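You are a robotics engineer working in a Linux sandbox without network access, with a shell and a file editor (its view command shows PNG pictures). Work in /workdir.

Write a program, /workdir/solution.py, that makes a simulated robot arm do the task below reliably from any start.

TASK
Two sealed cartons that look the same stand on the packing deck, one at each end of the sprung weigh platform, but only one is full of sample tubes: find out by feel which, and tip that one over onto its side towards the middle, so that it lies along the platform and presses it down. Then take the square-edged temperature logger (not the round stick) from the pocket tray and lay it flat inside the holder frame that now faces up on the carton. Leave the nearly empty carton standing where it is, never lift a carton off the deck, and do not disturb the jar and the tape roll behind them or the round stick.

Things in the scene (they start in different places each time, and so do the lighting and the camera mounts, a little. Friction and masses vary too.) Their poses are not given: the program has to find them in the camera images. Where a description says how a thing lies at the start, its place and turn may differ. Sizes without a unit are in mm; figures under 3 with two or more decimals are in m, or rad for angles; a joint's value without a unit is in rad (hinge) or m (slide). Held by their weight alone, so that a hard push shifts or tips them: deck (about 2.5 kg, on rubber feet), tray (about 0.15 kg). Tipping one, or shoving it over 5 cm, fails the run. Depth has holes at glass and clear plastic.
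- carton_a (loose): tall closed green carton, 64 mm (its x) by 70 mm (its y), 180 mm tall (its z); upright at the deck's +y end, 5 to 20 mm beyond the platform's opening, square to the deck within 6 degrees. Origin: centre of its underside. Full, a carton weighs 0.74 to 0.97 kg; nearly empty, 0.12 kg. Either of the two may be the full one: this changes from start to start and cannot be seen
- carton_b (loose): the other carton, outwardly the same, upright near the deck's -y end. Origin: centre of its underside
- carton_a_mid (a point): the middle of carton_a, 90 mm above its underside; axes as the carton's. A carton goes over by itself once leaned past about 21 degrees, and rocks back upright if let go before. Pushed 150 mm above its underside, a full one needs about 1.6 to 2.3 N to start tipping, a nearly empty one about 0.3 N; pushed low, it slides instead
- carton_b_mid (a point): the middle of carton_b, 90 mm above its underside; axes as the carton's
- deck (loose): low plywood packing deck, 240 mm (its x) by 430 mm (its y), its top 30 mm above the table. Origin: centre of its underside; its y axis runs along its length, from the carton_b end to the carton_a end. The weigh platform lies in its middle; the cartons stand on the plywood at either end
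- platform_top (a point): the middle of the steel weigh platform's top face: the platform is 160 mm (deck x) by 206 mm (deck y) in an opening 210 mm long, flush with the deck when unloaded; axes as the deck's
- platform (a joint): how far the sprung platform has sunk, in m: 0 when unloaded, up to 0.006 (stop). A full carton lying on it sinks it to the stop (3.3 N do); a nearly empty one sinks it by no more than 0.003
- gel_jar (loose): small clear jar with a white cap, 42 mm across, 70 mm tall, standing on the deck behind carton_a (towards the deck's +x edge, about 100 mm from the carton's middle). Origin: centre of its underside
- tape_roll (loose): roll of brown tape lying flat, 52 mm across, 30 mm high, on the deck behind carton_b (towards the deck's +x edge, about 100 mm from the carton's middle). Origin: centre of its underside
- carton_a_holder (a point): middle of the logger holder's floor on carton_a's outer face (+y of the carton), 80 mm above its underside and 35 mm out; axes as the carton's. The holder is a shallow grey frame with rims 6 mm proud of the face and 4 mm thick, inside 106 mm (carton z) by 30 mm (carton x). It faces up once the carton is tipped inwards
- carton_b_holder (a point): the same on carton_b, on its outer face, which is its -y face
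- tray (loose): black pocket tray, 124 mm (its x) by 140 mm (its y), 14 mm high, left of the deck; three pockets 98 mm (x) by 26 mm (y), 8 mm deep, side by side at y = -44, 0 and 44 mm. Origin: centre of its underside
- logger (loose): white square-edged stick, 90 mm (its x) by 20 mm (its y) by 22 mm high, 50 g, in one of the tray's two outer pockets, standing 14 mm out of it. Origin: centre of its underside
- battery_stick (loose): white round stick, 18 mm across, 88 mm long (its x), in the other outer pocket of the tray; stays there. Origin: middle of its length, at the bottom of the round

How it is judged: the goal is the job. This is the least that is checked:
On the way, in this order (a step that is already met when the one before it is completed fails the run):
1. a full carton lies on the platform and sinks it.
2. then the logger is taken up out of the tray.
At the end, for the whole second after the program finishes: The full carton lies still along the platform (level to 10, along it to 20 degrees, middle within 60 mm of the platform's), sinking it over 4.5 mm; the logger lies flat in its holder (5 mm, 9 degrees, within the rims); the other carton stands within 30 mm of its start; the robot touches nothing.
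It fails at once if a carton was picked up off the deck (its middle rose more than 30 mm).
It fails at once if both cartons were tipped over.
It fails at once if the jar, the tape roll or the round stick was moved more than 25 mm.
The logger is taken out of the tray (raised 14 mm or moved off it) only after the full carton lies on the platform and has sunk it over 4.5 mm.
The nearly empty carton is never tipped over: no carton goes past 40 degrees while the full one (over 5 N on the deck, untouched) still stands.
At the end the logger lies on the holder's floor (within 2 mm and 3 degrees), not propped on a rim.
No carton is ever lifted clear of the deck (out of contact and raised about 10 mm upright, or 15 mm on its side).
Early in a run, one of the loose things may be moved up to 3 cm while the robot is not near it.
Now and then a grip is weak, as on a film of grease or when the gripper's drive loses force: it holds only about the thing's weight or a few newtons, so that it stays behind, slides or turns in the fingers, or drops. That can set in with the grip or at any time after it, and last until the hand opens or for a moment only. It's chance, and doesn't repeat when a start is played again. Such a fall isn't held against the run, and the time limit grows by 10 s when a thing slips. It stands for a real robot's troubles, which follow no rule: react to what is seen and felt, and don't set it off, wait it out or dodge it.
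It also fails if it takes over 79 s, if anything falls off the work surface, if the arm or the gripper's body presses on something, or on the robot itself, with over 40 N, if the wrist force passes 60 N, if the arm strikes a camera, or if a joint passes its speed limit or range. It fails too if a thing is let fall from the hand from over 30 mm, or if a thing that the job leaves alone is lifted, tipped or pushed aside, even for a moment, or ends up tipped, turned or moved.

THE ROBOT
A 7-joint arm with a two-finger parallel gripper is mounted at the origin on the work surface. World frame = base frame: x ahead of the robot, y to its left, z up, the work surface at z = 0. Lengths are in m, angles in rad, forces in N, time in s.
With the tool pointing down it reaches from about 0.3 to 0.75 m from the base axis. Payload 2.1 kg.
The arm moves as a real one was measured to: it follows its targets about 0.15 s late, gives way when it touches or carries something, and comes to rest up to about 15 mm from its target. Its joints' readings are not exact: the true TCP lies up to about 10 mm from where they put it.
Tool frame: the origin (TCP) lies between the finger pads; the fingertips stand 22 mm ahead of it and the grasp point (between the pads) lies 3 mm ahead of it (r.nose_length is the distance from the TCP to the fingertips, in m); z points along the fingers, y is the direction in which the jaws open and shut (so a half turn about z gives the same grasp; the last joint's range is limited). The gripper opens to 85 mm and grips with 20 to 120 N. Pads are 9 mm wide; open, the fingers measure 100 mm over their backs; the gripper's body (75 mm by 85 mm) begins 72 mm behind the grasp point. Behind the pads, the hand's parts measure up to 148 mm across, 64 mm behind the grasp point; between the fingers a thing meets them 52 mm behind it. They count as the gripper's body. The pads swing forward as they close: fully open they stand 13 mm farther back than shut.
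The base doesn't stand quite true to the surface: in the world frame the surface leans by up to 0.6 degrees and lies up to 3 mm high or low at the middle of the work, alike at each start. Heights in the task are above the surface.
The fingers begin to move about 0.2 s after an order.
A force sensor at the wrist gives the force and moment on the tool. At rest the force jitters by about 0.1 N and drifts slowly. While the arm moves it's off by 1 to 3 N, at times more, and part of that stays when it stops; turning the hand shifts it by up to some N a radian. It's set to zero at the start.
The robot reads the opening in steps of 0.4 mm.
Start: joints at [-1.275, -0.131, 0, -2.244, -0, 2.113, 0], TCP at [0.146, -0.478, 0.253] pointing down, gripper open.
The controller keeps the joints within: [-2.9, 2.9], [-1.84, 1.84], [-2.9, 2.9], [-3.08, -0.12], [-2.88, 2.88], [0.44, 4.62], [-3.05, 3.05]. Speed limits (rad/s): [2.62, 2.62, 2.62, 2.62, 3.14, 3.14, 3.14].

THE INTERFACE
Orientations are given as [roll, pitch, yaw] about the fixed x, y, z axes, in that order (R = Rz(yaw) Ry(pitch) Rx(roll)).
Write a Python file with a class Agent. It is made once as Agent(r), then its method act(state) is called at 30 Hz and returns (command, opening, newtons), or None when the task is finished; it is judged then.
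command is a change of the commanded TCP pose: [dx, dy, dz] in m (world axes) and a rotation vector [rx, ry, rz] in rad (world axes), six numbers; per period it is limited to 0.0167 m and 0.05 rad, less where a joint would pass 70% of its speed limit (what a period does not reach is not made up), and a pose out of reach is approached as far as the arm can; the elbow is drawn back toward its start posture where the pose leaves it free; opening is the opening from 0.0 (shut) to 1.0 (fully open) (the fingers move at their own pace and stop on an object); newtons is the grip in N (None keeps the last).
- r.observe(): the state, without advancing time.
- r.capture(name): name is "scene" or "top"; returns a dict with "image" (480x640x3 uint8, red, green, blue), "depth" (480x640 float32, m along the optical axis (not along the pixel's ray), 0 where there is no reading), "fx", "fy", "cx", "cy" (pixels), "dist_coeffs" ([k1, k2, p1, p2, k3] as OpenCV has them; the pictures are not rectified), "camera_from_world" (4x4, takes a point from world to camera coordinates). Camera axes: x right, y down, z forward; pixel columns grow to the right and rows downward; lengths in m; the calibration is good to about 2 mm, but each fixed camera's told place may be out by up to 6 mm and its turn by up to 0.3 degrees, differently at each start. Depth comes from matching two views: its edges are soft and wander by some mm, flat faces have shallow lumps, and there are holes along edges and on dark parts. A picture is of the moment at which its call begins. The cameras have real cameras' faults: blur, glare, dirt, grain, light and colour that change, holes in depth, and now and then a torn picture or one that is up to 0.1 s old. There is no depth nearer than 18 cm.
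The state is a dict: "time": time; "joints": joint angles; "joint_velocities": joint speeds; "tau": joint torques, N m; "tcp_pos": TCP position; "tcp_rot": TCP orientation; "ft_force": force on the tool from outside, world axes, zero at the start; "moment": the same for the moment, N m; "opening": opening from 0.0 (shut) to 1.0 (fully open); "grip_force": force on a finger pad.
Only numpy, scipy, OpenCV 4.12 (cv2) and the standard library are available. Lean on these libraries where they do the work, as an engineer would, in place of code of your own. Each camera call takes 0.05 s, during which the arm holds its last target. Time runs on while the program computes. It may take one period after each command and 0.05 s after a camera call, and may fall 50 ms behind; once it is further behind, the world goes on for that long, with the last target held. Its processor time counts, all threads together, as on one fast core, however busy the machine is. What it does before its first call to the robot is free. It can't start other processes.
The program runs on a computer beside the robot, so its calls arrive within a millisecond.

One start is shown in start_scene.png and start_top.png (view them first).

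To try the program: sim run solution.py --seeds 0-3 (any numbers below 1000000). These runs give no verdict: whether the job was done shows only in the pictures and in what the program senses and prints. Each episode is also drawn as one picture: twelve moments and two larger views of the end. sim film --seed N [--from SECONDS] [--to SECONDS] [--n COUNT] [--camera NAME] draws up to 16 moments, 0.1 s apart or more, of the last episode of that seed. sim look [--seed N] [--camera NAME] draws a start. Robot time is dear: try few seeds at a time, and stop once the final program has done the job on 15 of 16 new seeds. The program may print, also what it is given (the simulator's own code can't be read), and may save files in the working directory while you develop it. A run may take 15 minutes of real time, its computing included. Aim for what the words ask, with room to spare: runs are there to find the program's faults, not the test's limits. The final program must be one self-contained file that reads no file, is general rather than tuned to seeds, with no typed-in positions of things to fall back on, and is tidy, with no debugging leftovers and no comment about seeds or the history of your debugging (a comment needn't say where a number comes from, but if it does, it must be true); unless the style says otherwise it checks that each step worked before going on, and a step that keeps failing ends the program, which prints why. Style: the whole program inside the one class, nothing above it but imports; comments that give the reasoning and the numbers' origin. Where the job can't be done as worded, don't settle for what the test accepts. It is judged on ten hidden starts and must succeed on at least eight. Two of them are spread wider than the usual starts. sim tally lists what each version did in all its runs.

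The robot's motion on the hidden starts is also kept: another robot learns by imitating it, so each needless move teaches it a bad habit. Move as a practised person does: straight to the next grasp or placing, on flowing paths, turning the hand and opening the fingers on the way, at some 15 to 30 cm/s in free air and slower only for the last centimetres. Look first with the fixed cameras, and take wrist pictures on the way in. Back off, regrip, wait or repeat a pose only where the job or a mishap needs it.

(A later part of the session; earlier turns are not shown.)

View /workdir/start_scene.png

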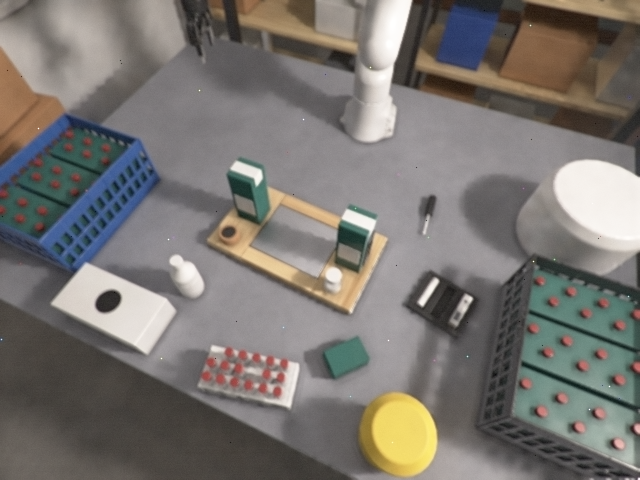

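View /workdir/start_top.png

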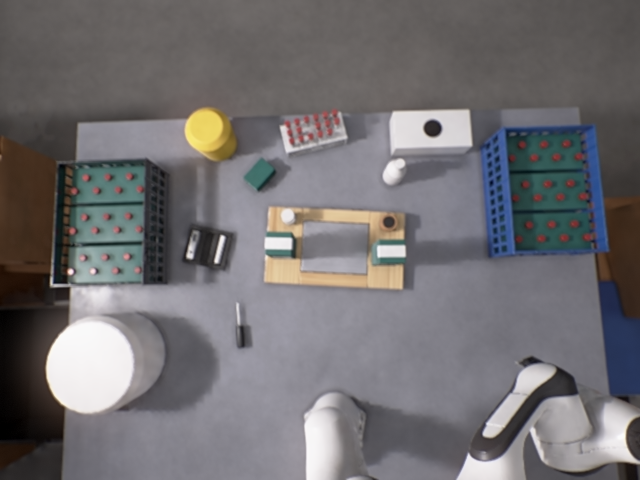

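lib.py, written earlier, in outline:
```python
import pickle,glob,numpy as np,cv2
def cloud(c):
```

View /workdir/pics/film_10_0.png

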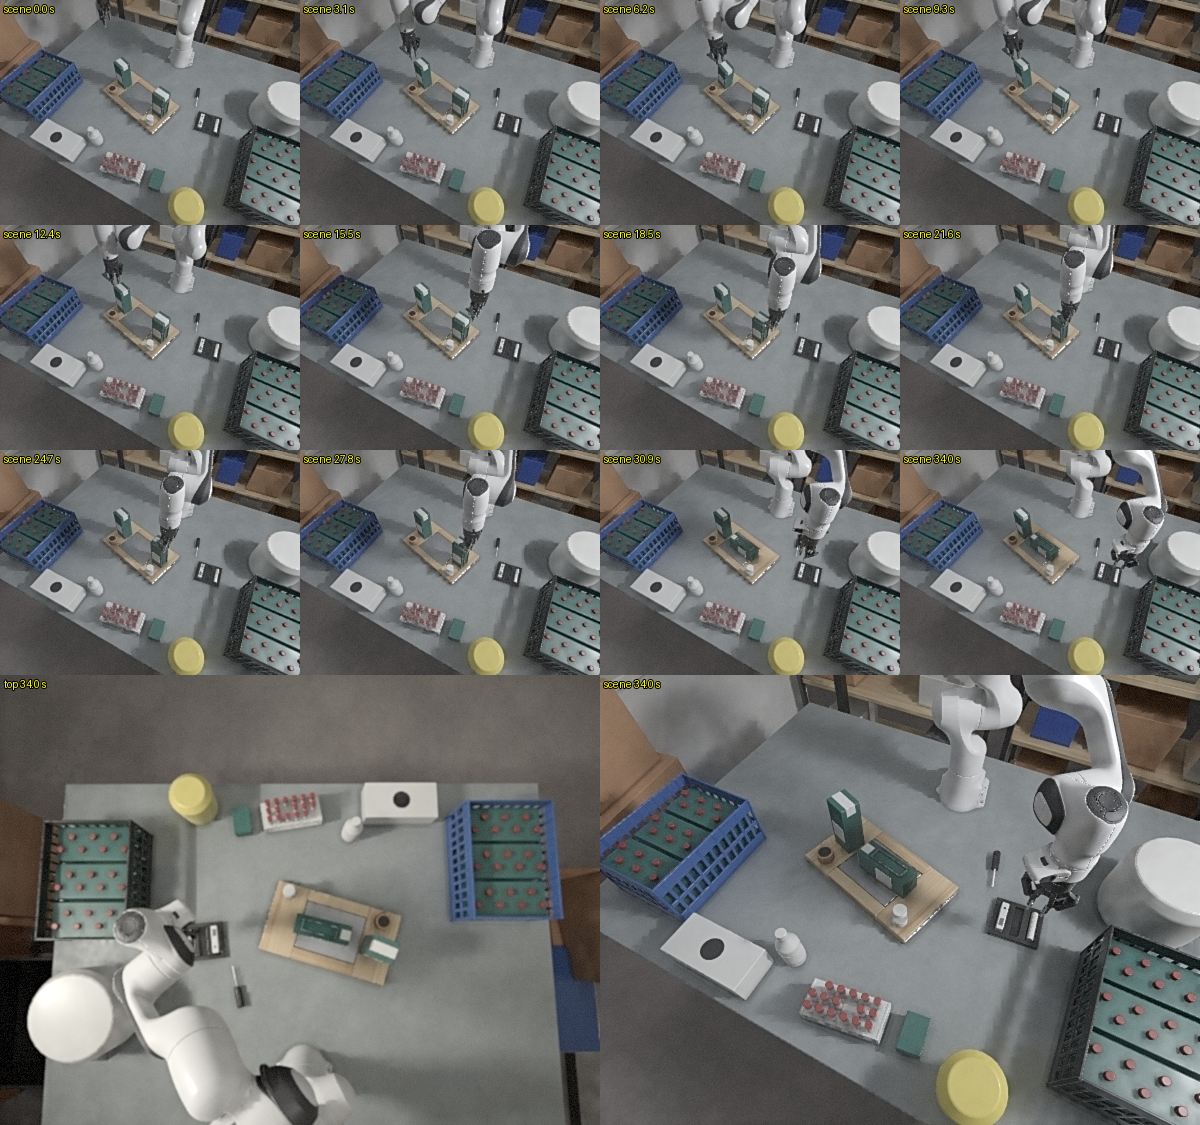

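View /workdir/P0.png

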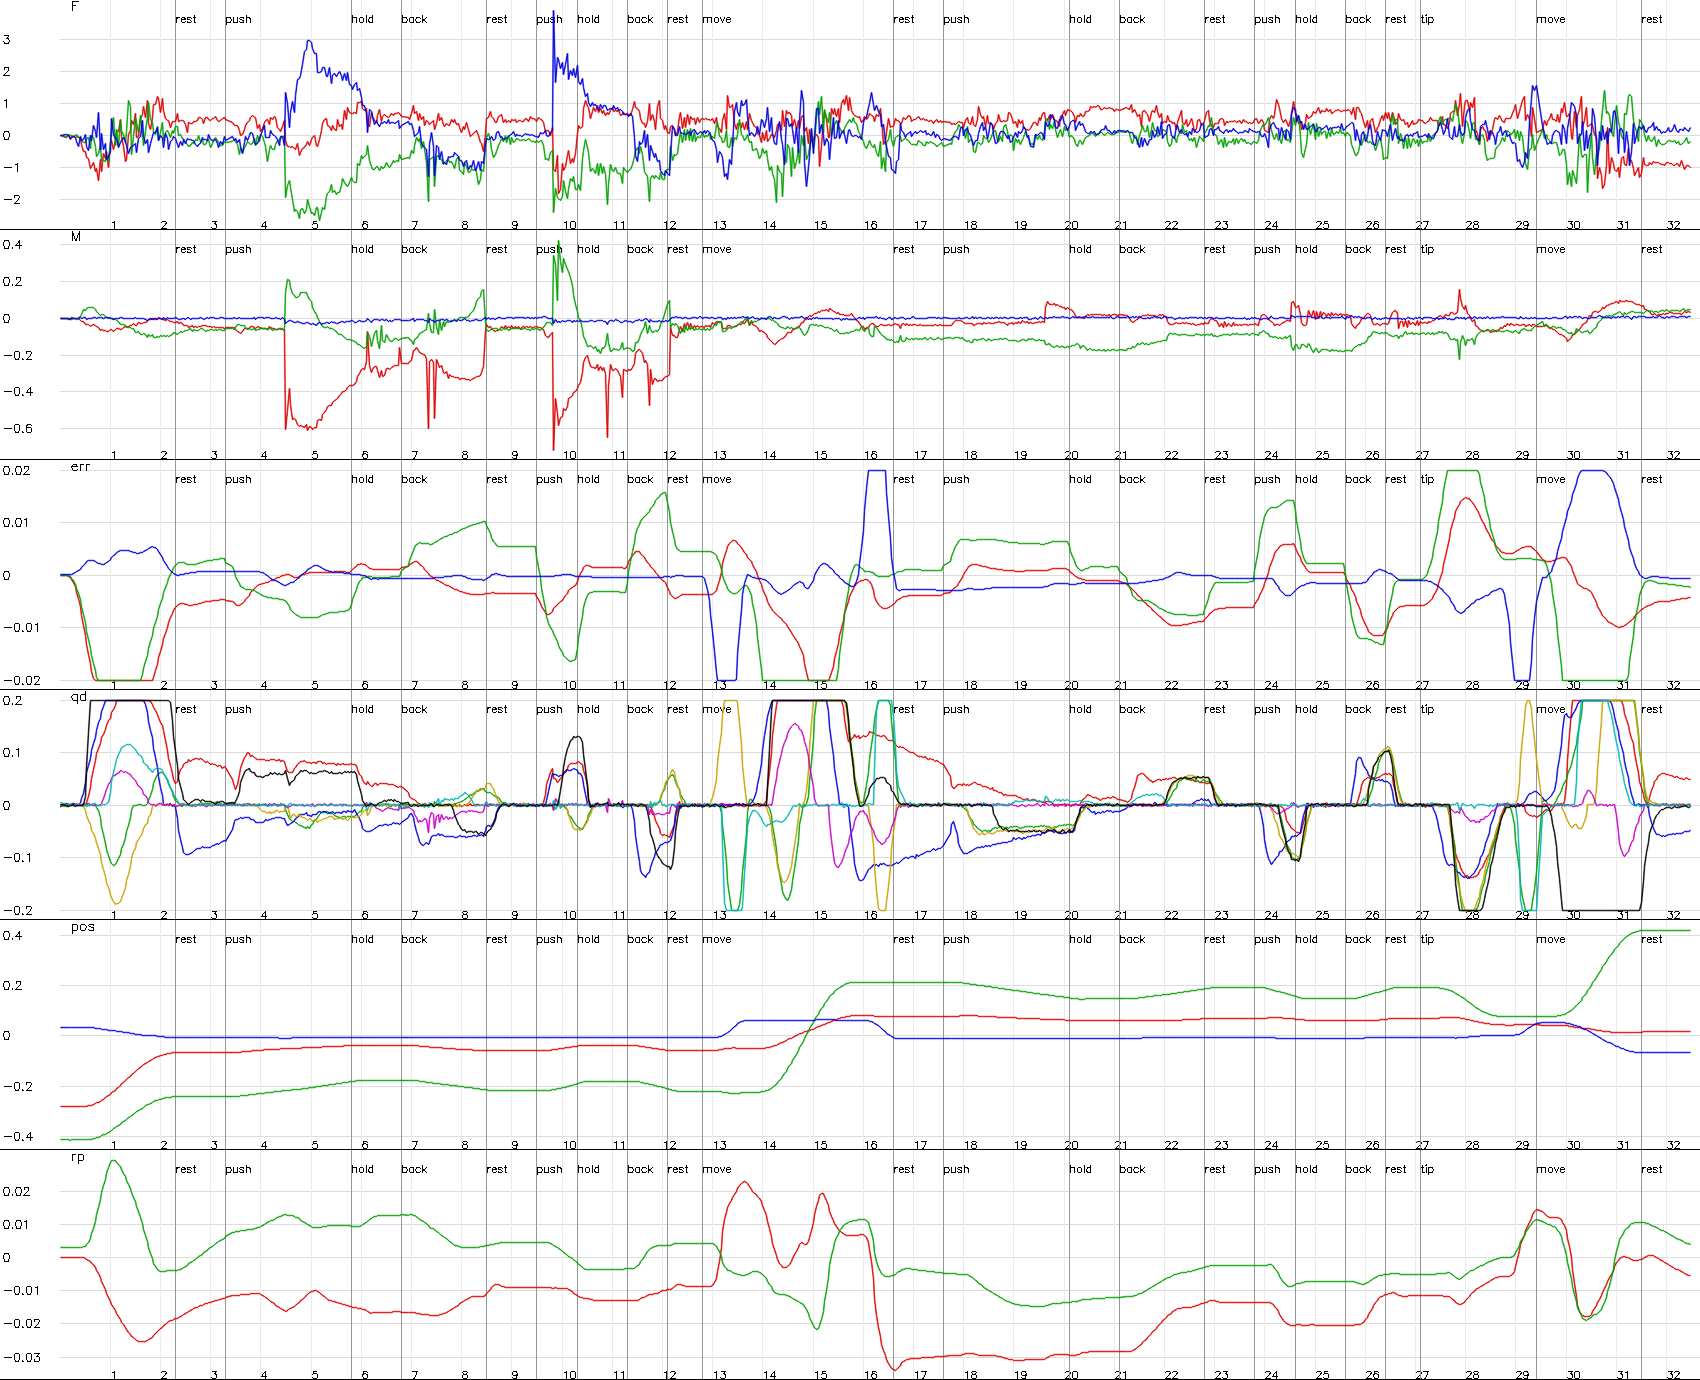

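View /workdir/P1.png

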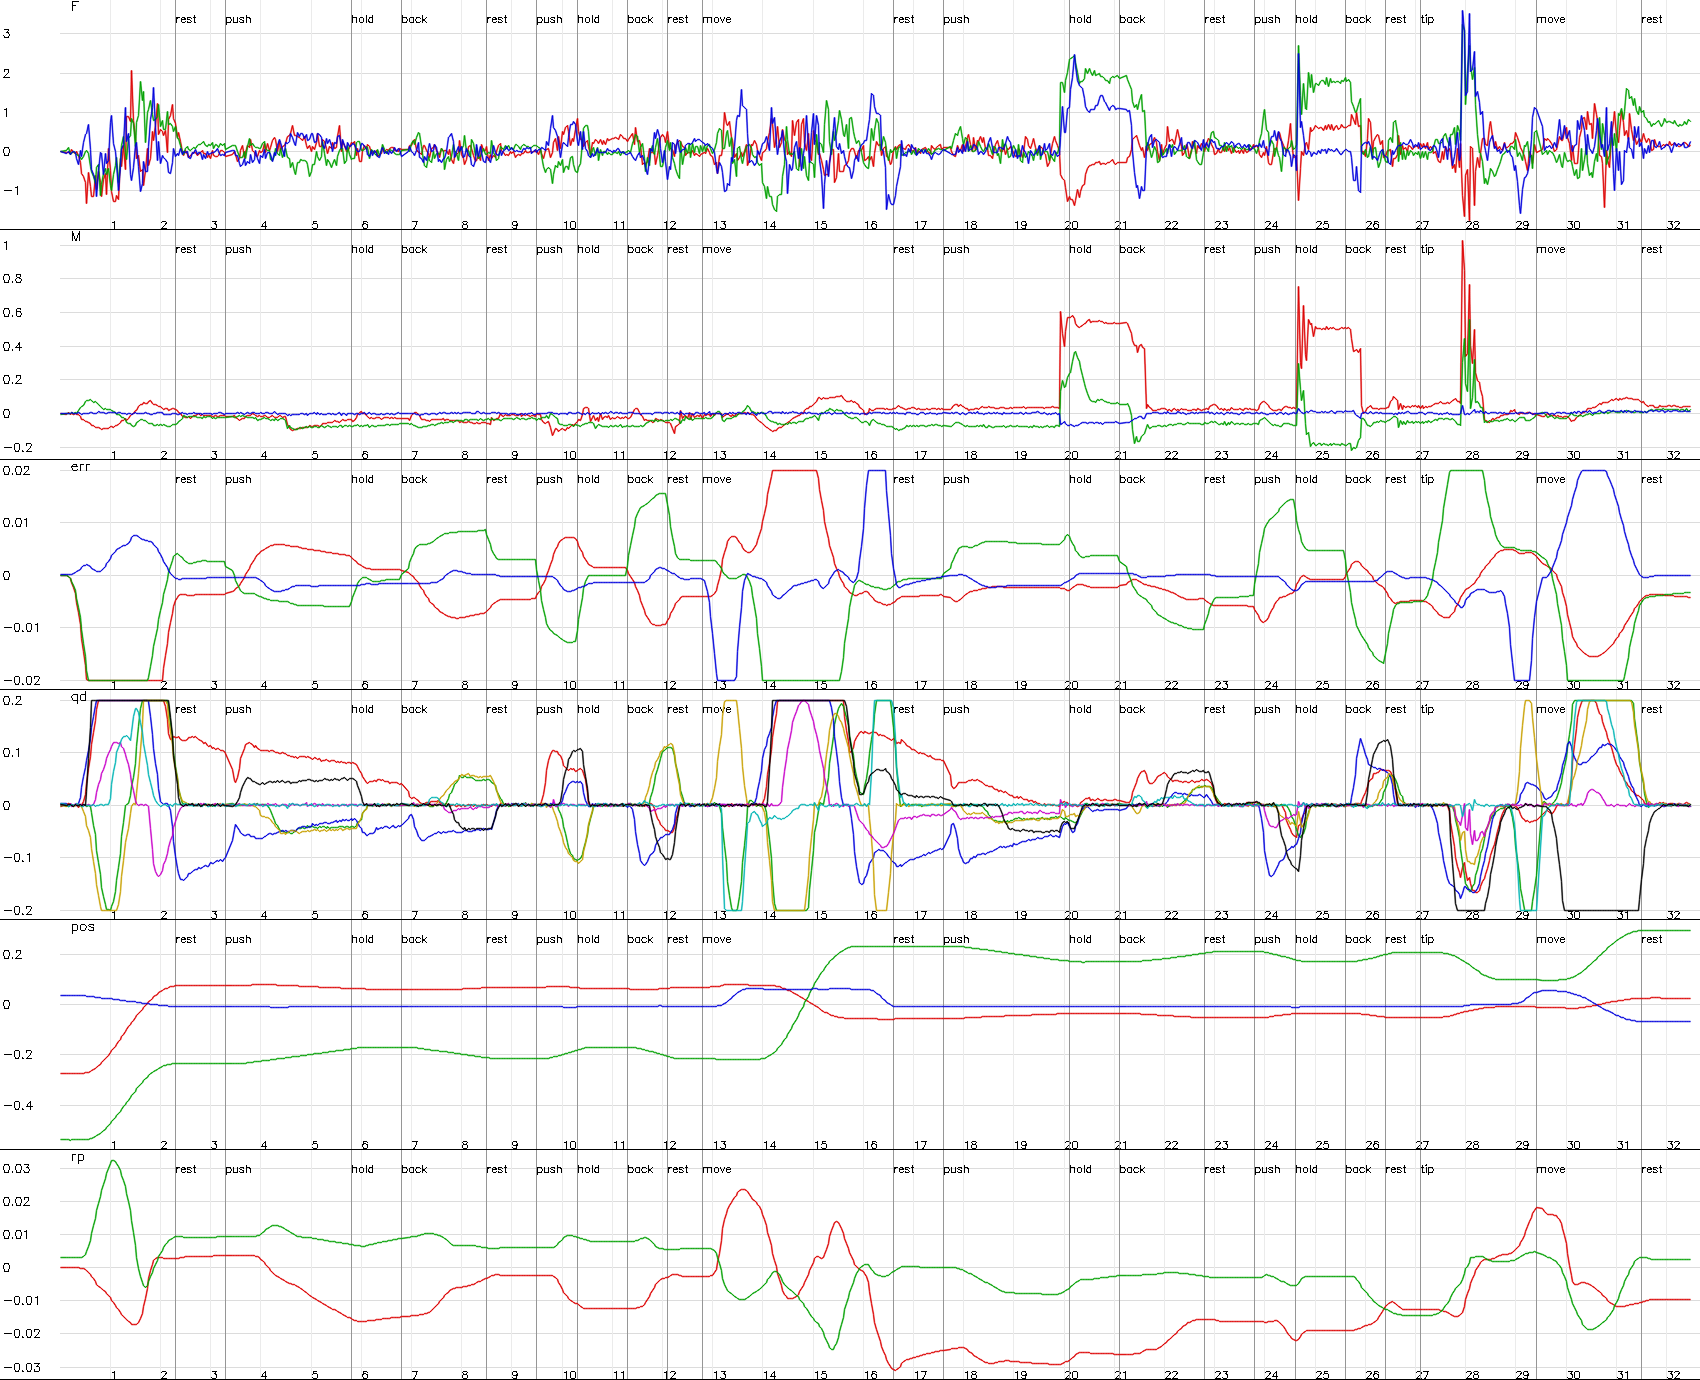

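```bash
cd /workdir; cat >> lib.py <<'E'
def proj(c,P):
    T=c['camera_from_world'];K=np.array([[c['fx'],0,c['cx']],[0,c['fy'],c['cy']],[0,0,1]])
    return cv2.projectPoints(np.array(P,float).reshape(-1,3),cv2.Rodrigues(T[:3,:3])[0],T[:3,3],K,np.array(c['dist_coeffs'],float))[0].reshape(-1,2)
def crop(c,p,half=50,S=400,marks=()):
    u,v=proj(c,p)[0];k=S/2/half
    M=np.array([[k,0,S/2-k*u],[0,k,S/2-k*v]]);im=cv2.warpAffine(np.ascontiguousarray(c['image'][...,::-1]),M,(S,S),flags=cv2.INTER_CUBIC)
    for m in marks:
        q=proj(c,m)@M[:,:2].T+M[:,2]
        if len(q)==1: cv2.circle(im,tuple(np.int32(q[0])),3,(0,0,255),-1)
        else: cv2.polylines(im,[np.int32(q*16)],True,(0,0,255),1,cv2.LINE_AA,4)
    return im
E
cat > v4.py <<'E'
from lib import *
rows=[]
for k,f in enumerate(sorted(glob.glob('ex/e1*'))):
    L,C=pickle.load(open(f,'rb'))
    for cam in('scene','top'):
        r=[]
        for tag,n,st,c in C[:-2]:
            if n==cam and tag in('preb','holdb','holda','end'):
                r.append(crop(c,st['tcp_pos'],marks=[st['tcp_pos']]))
            if n==cam and tag=='end': r.append(crop(c,[.44,[-.06,.07][k],.1],40))
        rows.append(np.hstack(r))
cv2.imwrite('G.png',np.vstack(rows))
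E
python3 v4.py
```

View /workdir/G.png

```bash
cd /workdir; sim look --seed 0 --camera side; sim film --seed 0 --camera wrist --n 2
```

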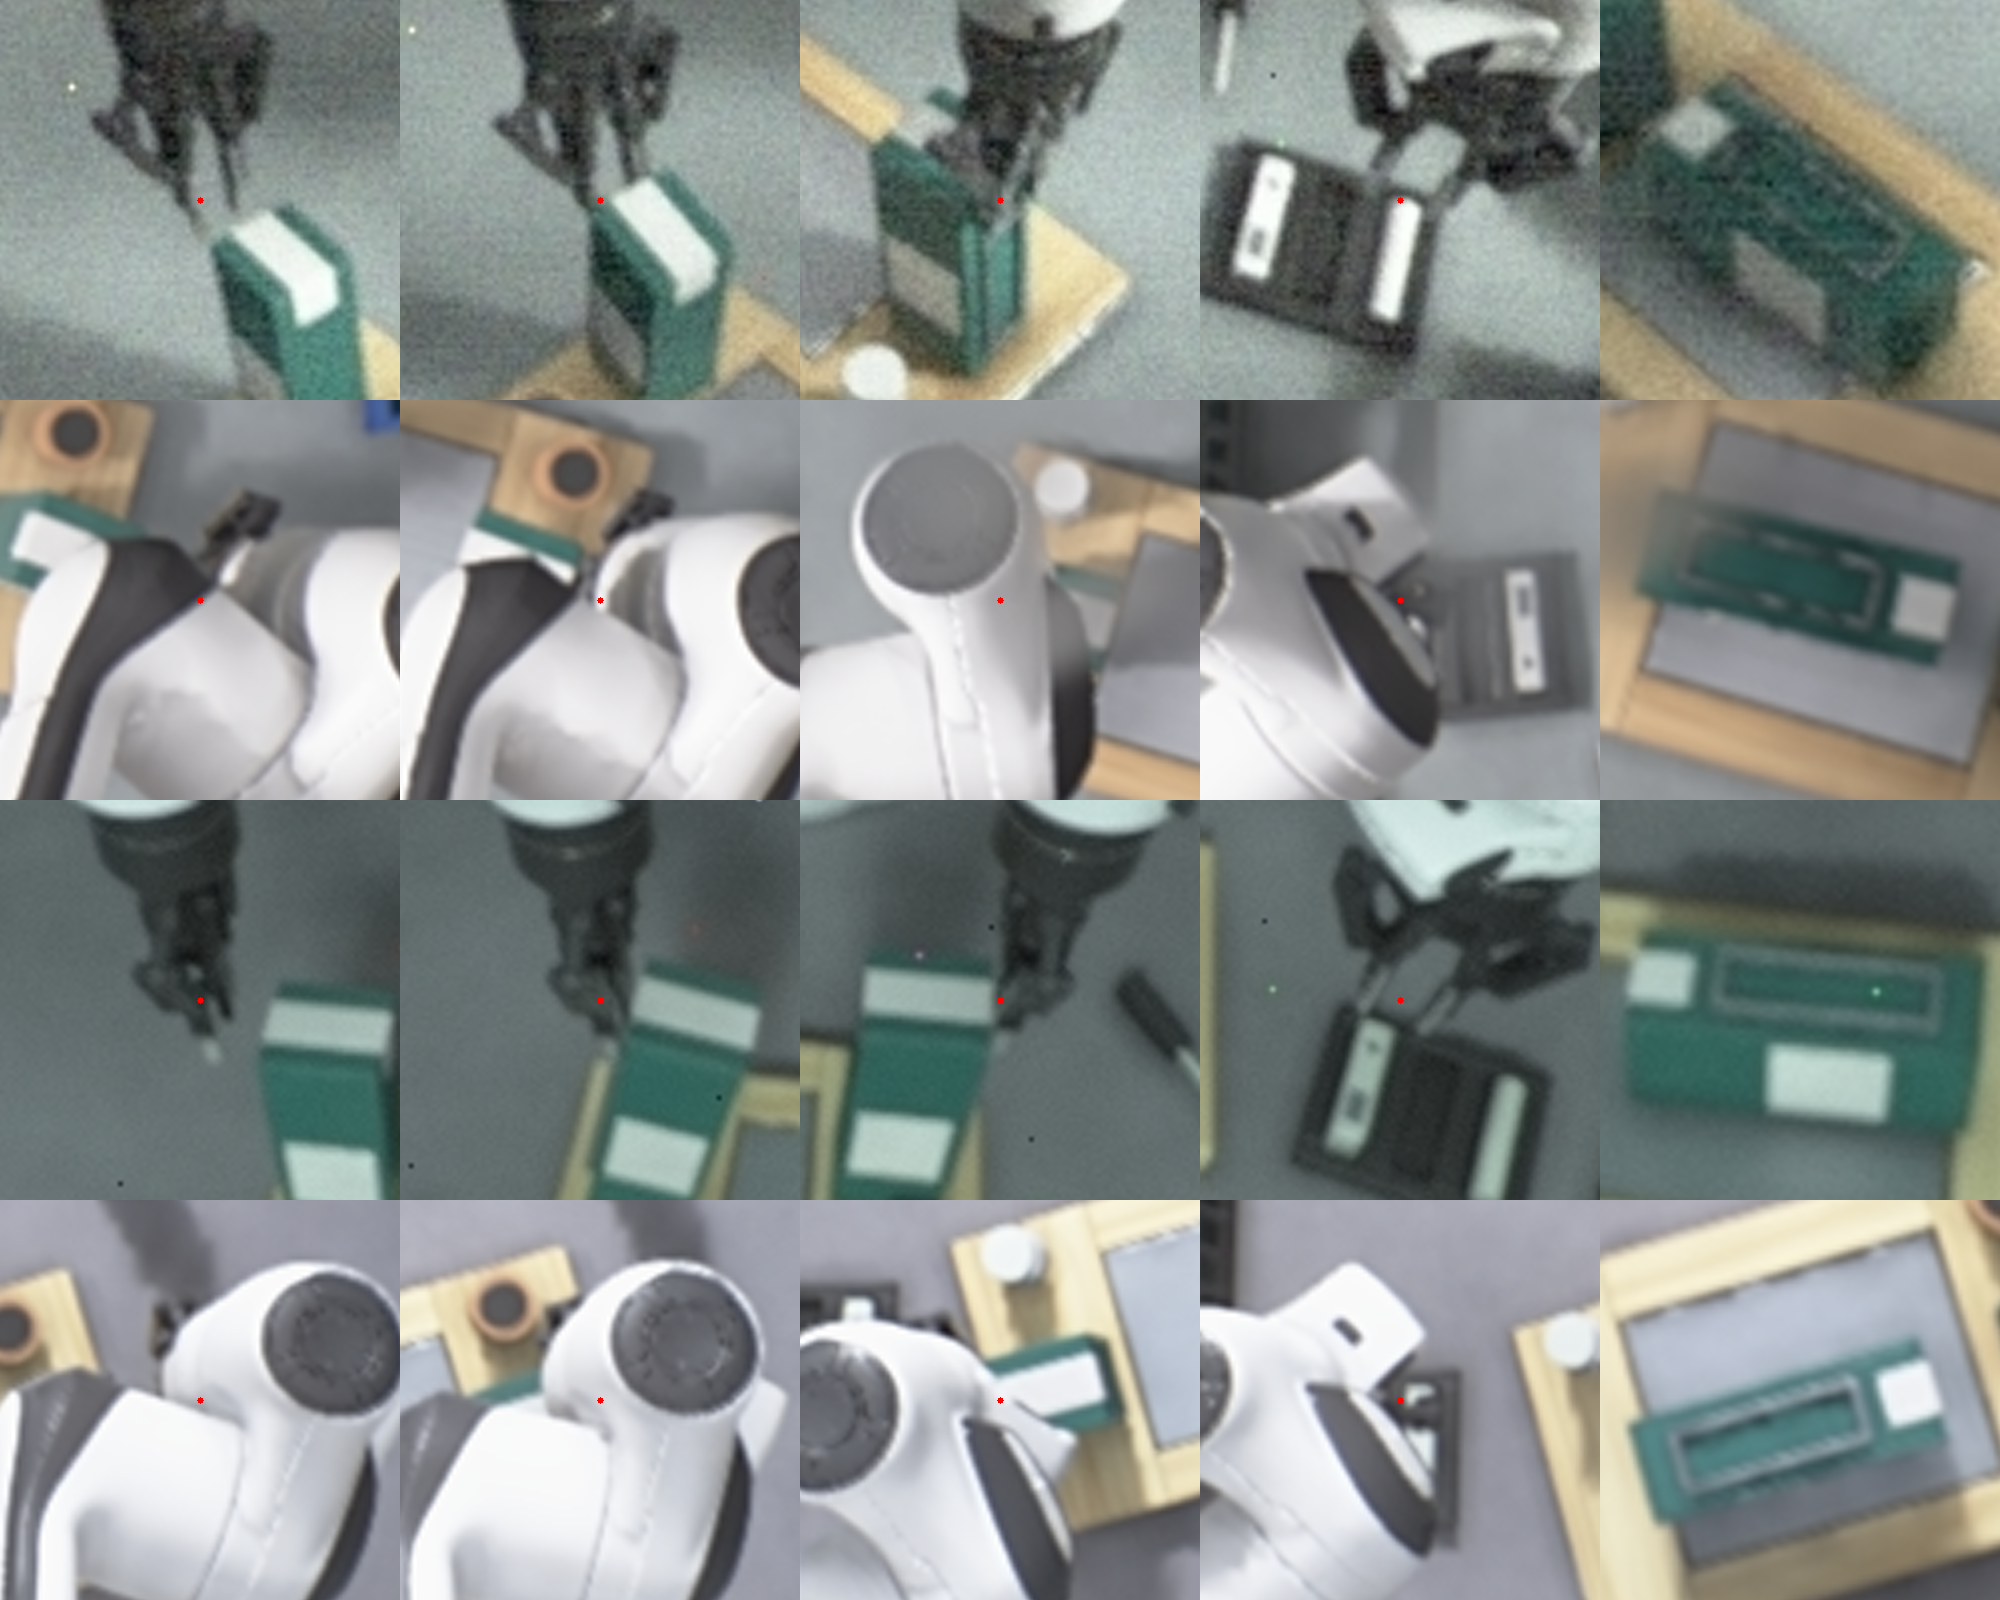

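```text
refused: cameras: scene, top
refused: cameras: scene, top
```

```bash
cd /workdir; cat >> lib.py <<'E'
def plane(P):
    p=P[::4,::4].reshape(-1,3);p=p[(p[:,0]>.2)&(p[:,0]<.75)&(abs(p[:,1]-.05)<.42)&(abs(p[:,2])<.04)]
    r=p[:,2]-np.median(p[:,2]);A=np.c_[p[:,:2]-[.45,.05],np.ones(len(p))]
    for tol in(.012,.008,.006):
        k=abs(r)<tol;w=np.linalg.lstsq(A[k],p[k,2],rcond=None)[0];r=p[:,2]-A@w
    return w
def ortho(c,ctr,yaw,size,res=.001):
    K=np.array([[c['fx'],0,c['cx']],[0,c['fy'],c['cy']],[0,0,1]]);T=c['camera_from_world']
    u=np.array([np.cos(yaw),np.sin(yaw),0])*res;v=np.array([-np.sin(yaw),np.cos(yaw),0])*res
    o=np.array(ctr)-u*(size[0]-1)/2-v*(size[1]-1)/2
    H=np.c_[T[:3,:3]@u,T[:3,:3]@v,T[:3,:3]@o+T[:3,3]]
    m=cv2.initUndistortRectifyMap(K,np.array(c['dist_coeffs'],float),np.linalg.inv(H),np.eye(3),size,cv2.CV_32FC1)
    return cv2.remap(c['image'],*m,cv2.INTER_CUBIC)
E
cat > v5.py <<'E'
from lib import *
def cart(c):
    P=cloud(c);w=plane(P);h=P[...,2]-((P[...,:2]-[.45,.05])@w[:2]+w[2])
    m=(abs(h-.21)<.012)&(P[...,0]>.25)&(P[...,0]<.7)&(abs(P[...,1])<.33)
    n,l,stt,_=cv2.connectedComponentsWithStats(m.astype(np.uint8))
    cs=sorted([np.r_[np.percentile(P[l==i][:,:2],[5,95],axis=0).mean(0),np.median(h[l==i]),stt[i,4]] for i in range(1,n) if 300<stt[i,4]<1800],key=lambda c:c[1])
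    return w,np.array(cs)
for f in sorted(glob.glob('data/c*')):
    d=pickle.load(open(f,'rb'));a=cart(d['caps'][0][1]);b=cart(d['caps'][1][1]);print(a[0],b[0],a[1][:,2:].ravel(),b[1][:,2:].ravel(),(a[1]-b[1])[:,:2].ravel()*1000 if len(a[1])==len(b[1]) else '')
ims=[]
for k,f in enumerate(sorted(glob.glob('ex/e1*'))):
    L,C=pickle.load(open(f,'rb'));g=lambda k:np.array([l[k] for l in L]);t=g('time');M=g('moment');p=g('tcp_pos')
    for cam in(0,1):
        b,a=cart(C[cam][3])[1][:,:2];u=(a-b)/np.linalg.norm(a-b)
        for c,d,t0 in((b,u,3.9),(a,-u,18.5)):
            i=np.searchsorted(t,t0);m=M[:,0]-M[i-5:i,0].mean();j=i+np.argmax(abs(m[i:])>.04);print(k,cam,t[j],(p[j,:2]-c)@d*1000,m[j-4:j+12])
    c=C[-2][3];P=cloud(c);m=(abs(P[...,2]-.098)<.015)&(abs(P[...,0]-.44)<.1)&(abs(P[...,1]-[-.06,.07][k])<.11)
    (x,y),(w,h),an=cv2.minAreaRect(np.float32(P[m][:,:2]));an=np.radians(an+(90 if h>w else 0));print(x,y,w,h,an,np.median(P[m][:,2]))
    im=ortho(c,[x,y,np.median(P[m][:,2])],an,(880,400),.00025)[...,::-1].copy();ims.append(im)
    for i in range(0,880,40): cv2.line(im,(i,0),(i,8),(0,0,255))
    for i in range(0,400,40): cv2.line(im,(0,i),(8,i),(0,0,255))
cv2.imwrite('O.png',np.vstack(ims))
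E
python3 v5.py
```

View /workdir/O.png

```text
[-0.0032  0.0013 -0.0002] [-0.0051  0.0053 -0.0034] [  0.2105 530.       0.21   489.    ] [  0.2094 461.       0.2089 566.    ] [ 3.8655 -3.3493  3.9993 -4.6577]
[-0.0064  0.002  -0.0011] [-0.0098  0.0049  0.0097] [  0.2097 495.       0.2105 517.    ] [  0.2084 441.       0.2086 620.    ] [ 2.6788 -1.0211  0.056  -2.4917]
[-0.0044 -0.0023  0.0039] [-0.0038 -0.0016 -0.0043] [  0.2097 355.       0.21   483.    ] [  0.2097 416.       0.2093 599.    ] [-7.4989 -2.6569 -2.043  -5.1561]
[-0.007   0.0076 -0.0084] [-0.0045  0.0044 -0.0057] [  0.2102 466.       0.2104 515.    ] [  0.2097 611.       0.2093 659.    ] [-9.4025  3.7968 -6.5387 10.3889]
[-0.0063  0.0009 -0.0065] [-0.0067  0.0025  0.0011] [  0.2089 480.       0.2095 480.    ] [  0.2085 468.       0.21   724.    ] [-8.5227  2.6088 -5.9804 -1.9455]
[-0.0029 -0.0027 -0.0052] [-0.0026  0.0007  0.005 ] [  0.2089 470.    ] [  0.2079 335.       0.2077 598.    ] 
[-0.0048  0.0026 -0.0001] [-0.0085 -0.0016  0.0052] [  0.2091 430.       0.2082 518.    ] [  0.2074 504.       0.2086 638.    ] [-9.3781 -1.3969 -9.5923  1.3264]
[0.0001 0.0007 0.0011] [-0.0072  0.0017  0.0076] [  0.2089 472.       0.2094 550.    ] [  0.2069 656.       0.207  867.    ] [-6.9054 -6.3152 -9.1505 -7.1887]
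0 0 4.5 -60.61214525982711 [-0.0089 -0.0142 -0.009  -0.0147 -0.5579 -0.4515 -0.3352 -0.4187 -0.5004 -0.4973 -0.5024 -0.5274 -0.5394 -0.5353 -0.5415 -0.5472]
0 0 19.6333 -38.91626941268792 [0.0125 0.0079 0.013  0.0096 0.0866 0.1196 0.1048 0.1041 0.1047 0.1081 0.1018 0.1028 0.0963 0.0942 0.0915 0.0883]
0 1 4.5 -60.779253962997046 [-0.0089 -0.0142 -0.009  -0.0147 -0.5579 -0.4515 -0.3352 -0.4187 -0.5004 -0.4973 -0.5024 -0.5274 -0.5394 -0.5353 -0.5415 -0.5472]
0 1 19.6333 -36.55500194319442 [0.0125 0.0079 0.013  0.0096 0.0866 0.1196 0.1048 0.1041 0.1047 0.1081 0.1018 0.1028 0.0963 0.0942 0.0915 0.0883]
0.4544469118118286 -0.0613391175866127 0.17301946878433228 0.06749295443296432 1.3367245738431617 0.09895959740024551
1 0 4.5333 -61.85730898573528 [-0.0047 -0.0124 -0.0109 -0.011  -0.0558 -0.0754 -0.0884 -0.091  -0.085  -0.0838 -0.0828 -0.0792 -0.0796 -0.0721 -0.0768 -0.073 ]
1 0 19.9333 -28.79978577140688 [ 0.0002  0.0006 -0.0017 -0.0058  0.5703  0.4429  0.3602  0.4515  0.5346  0.5376  0.5323  0.5447  0.5283  0.5023  0.4788  0.475 ]
1 1 4.5333 -55.61101944875119 [-0.0047 -0.0124 -0.0109 -0.011  -0.0558 -0.0754 -0.0884 -0.091  -0.085  -0.0838 -0.0828 -0.0792 -0.0796 -0.0721 -0.0768 -0.073 ]
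1 1 19.9333 -40.61935582411719 [ 0.0002  0.0006 -0.0017 -0.0058  0.5703  0.4429  0.3602  0.4515  0.5346  0.5376  0.5323  0.5447  0.5283  0.5023  0.4788  0.475 ]
0.4213031530380249 0.0793134793639183 0.056814104318618774 0.17040926218032837 1.8389410787205664 0.08981344107304634
```

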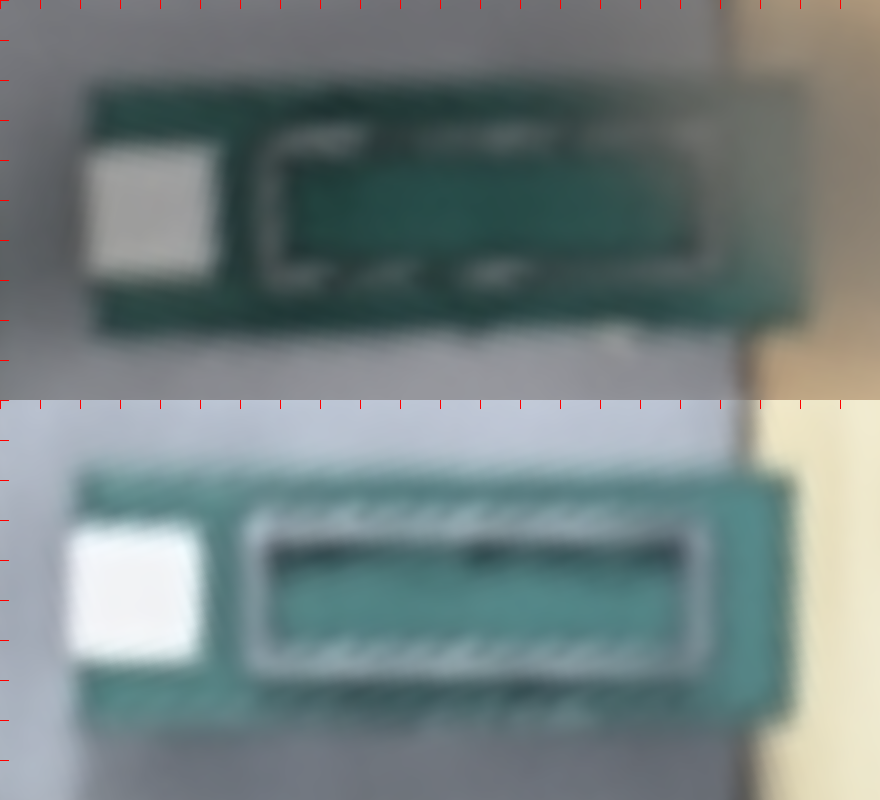

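```bash
cd /workdir; cat > v6.py <<'E'
from lib import *
from scipy.spatial.transform import Rotation as Ro
rows=[]
for k,f in enumerate(sorted(glob.glob('ex/e1*'))):
    L,C=pickle.load(open(f,'rb'))
    for tag,n,st,c in C[:-2]:
        if n=='scene' and tag in('preb','prea','end'):
            R=Ro.from_euler('xyz',st['tcp_rot']).as_matrix();Q=((cloud(c)-st['tcp_pos'])@R).reshape(-1,3);col=c['image'].reshape(-1,3)[:,::-1]
            m=(abs(Q[:,0])<.1)&(abs(Q[:,1])<.1)&(Q[:,2]<.03)&(Q[:,2]>-.27);Q=Q[m];col=col[m]
            r=[]
            for a,b,sl in((0,2,None),(1,2,None),(0,1,(-.09,-.04)),(0,1,(-.13,-.11)),(0,1,(-.15,-.13)),(0,1,(-.17,-.15)),(0,1,(-.19,-.17))):
                im=np.full((330,260,3),(255,220,200),np.uint8);s=np.ones(len(Q),bool) if sl is None else (Q[:,2]>sl[0])&(Q[:,2]<sl[1])
                y0=290 if b==2 else 165;k_=1100
                for z in range(-5,6): cv2.line(im,(0,int(y0+z*55)),(260,int(y0+z*55)),(200,200,200))
                cv2.line(im,(130,0),(130,330),(0,0,255));cv2.line(im,(0,y0),(260,y0),(0,0,255))
                if b==1: cv2.circle(im,(130,165),int(.0375*k_),(0,200,0))
                for q,cc in zip(Q[s],col[s]): cv2.circle(im,(int(130+q[a]*k_),int(y0+q[b]*k_)),1,tuple(int(x*.7) for x in cc),-1)
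                r.append(im)
            rows.append(np.hstack(r))
cv2.imwrite('H.png',np.vstack(rows))
E
python3 v6.py
```

View /workdir/H.png

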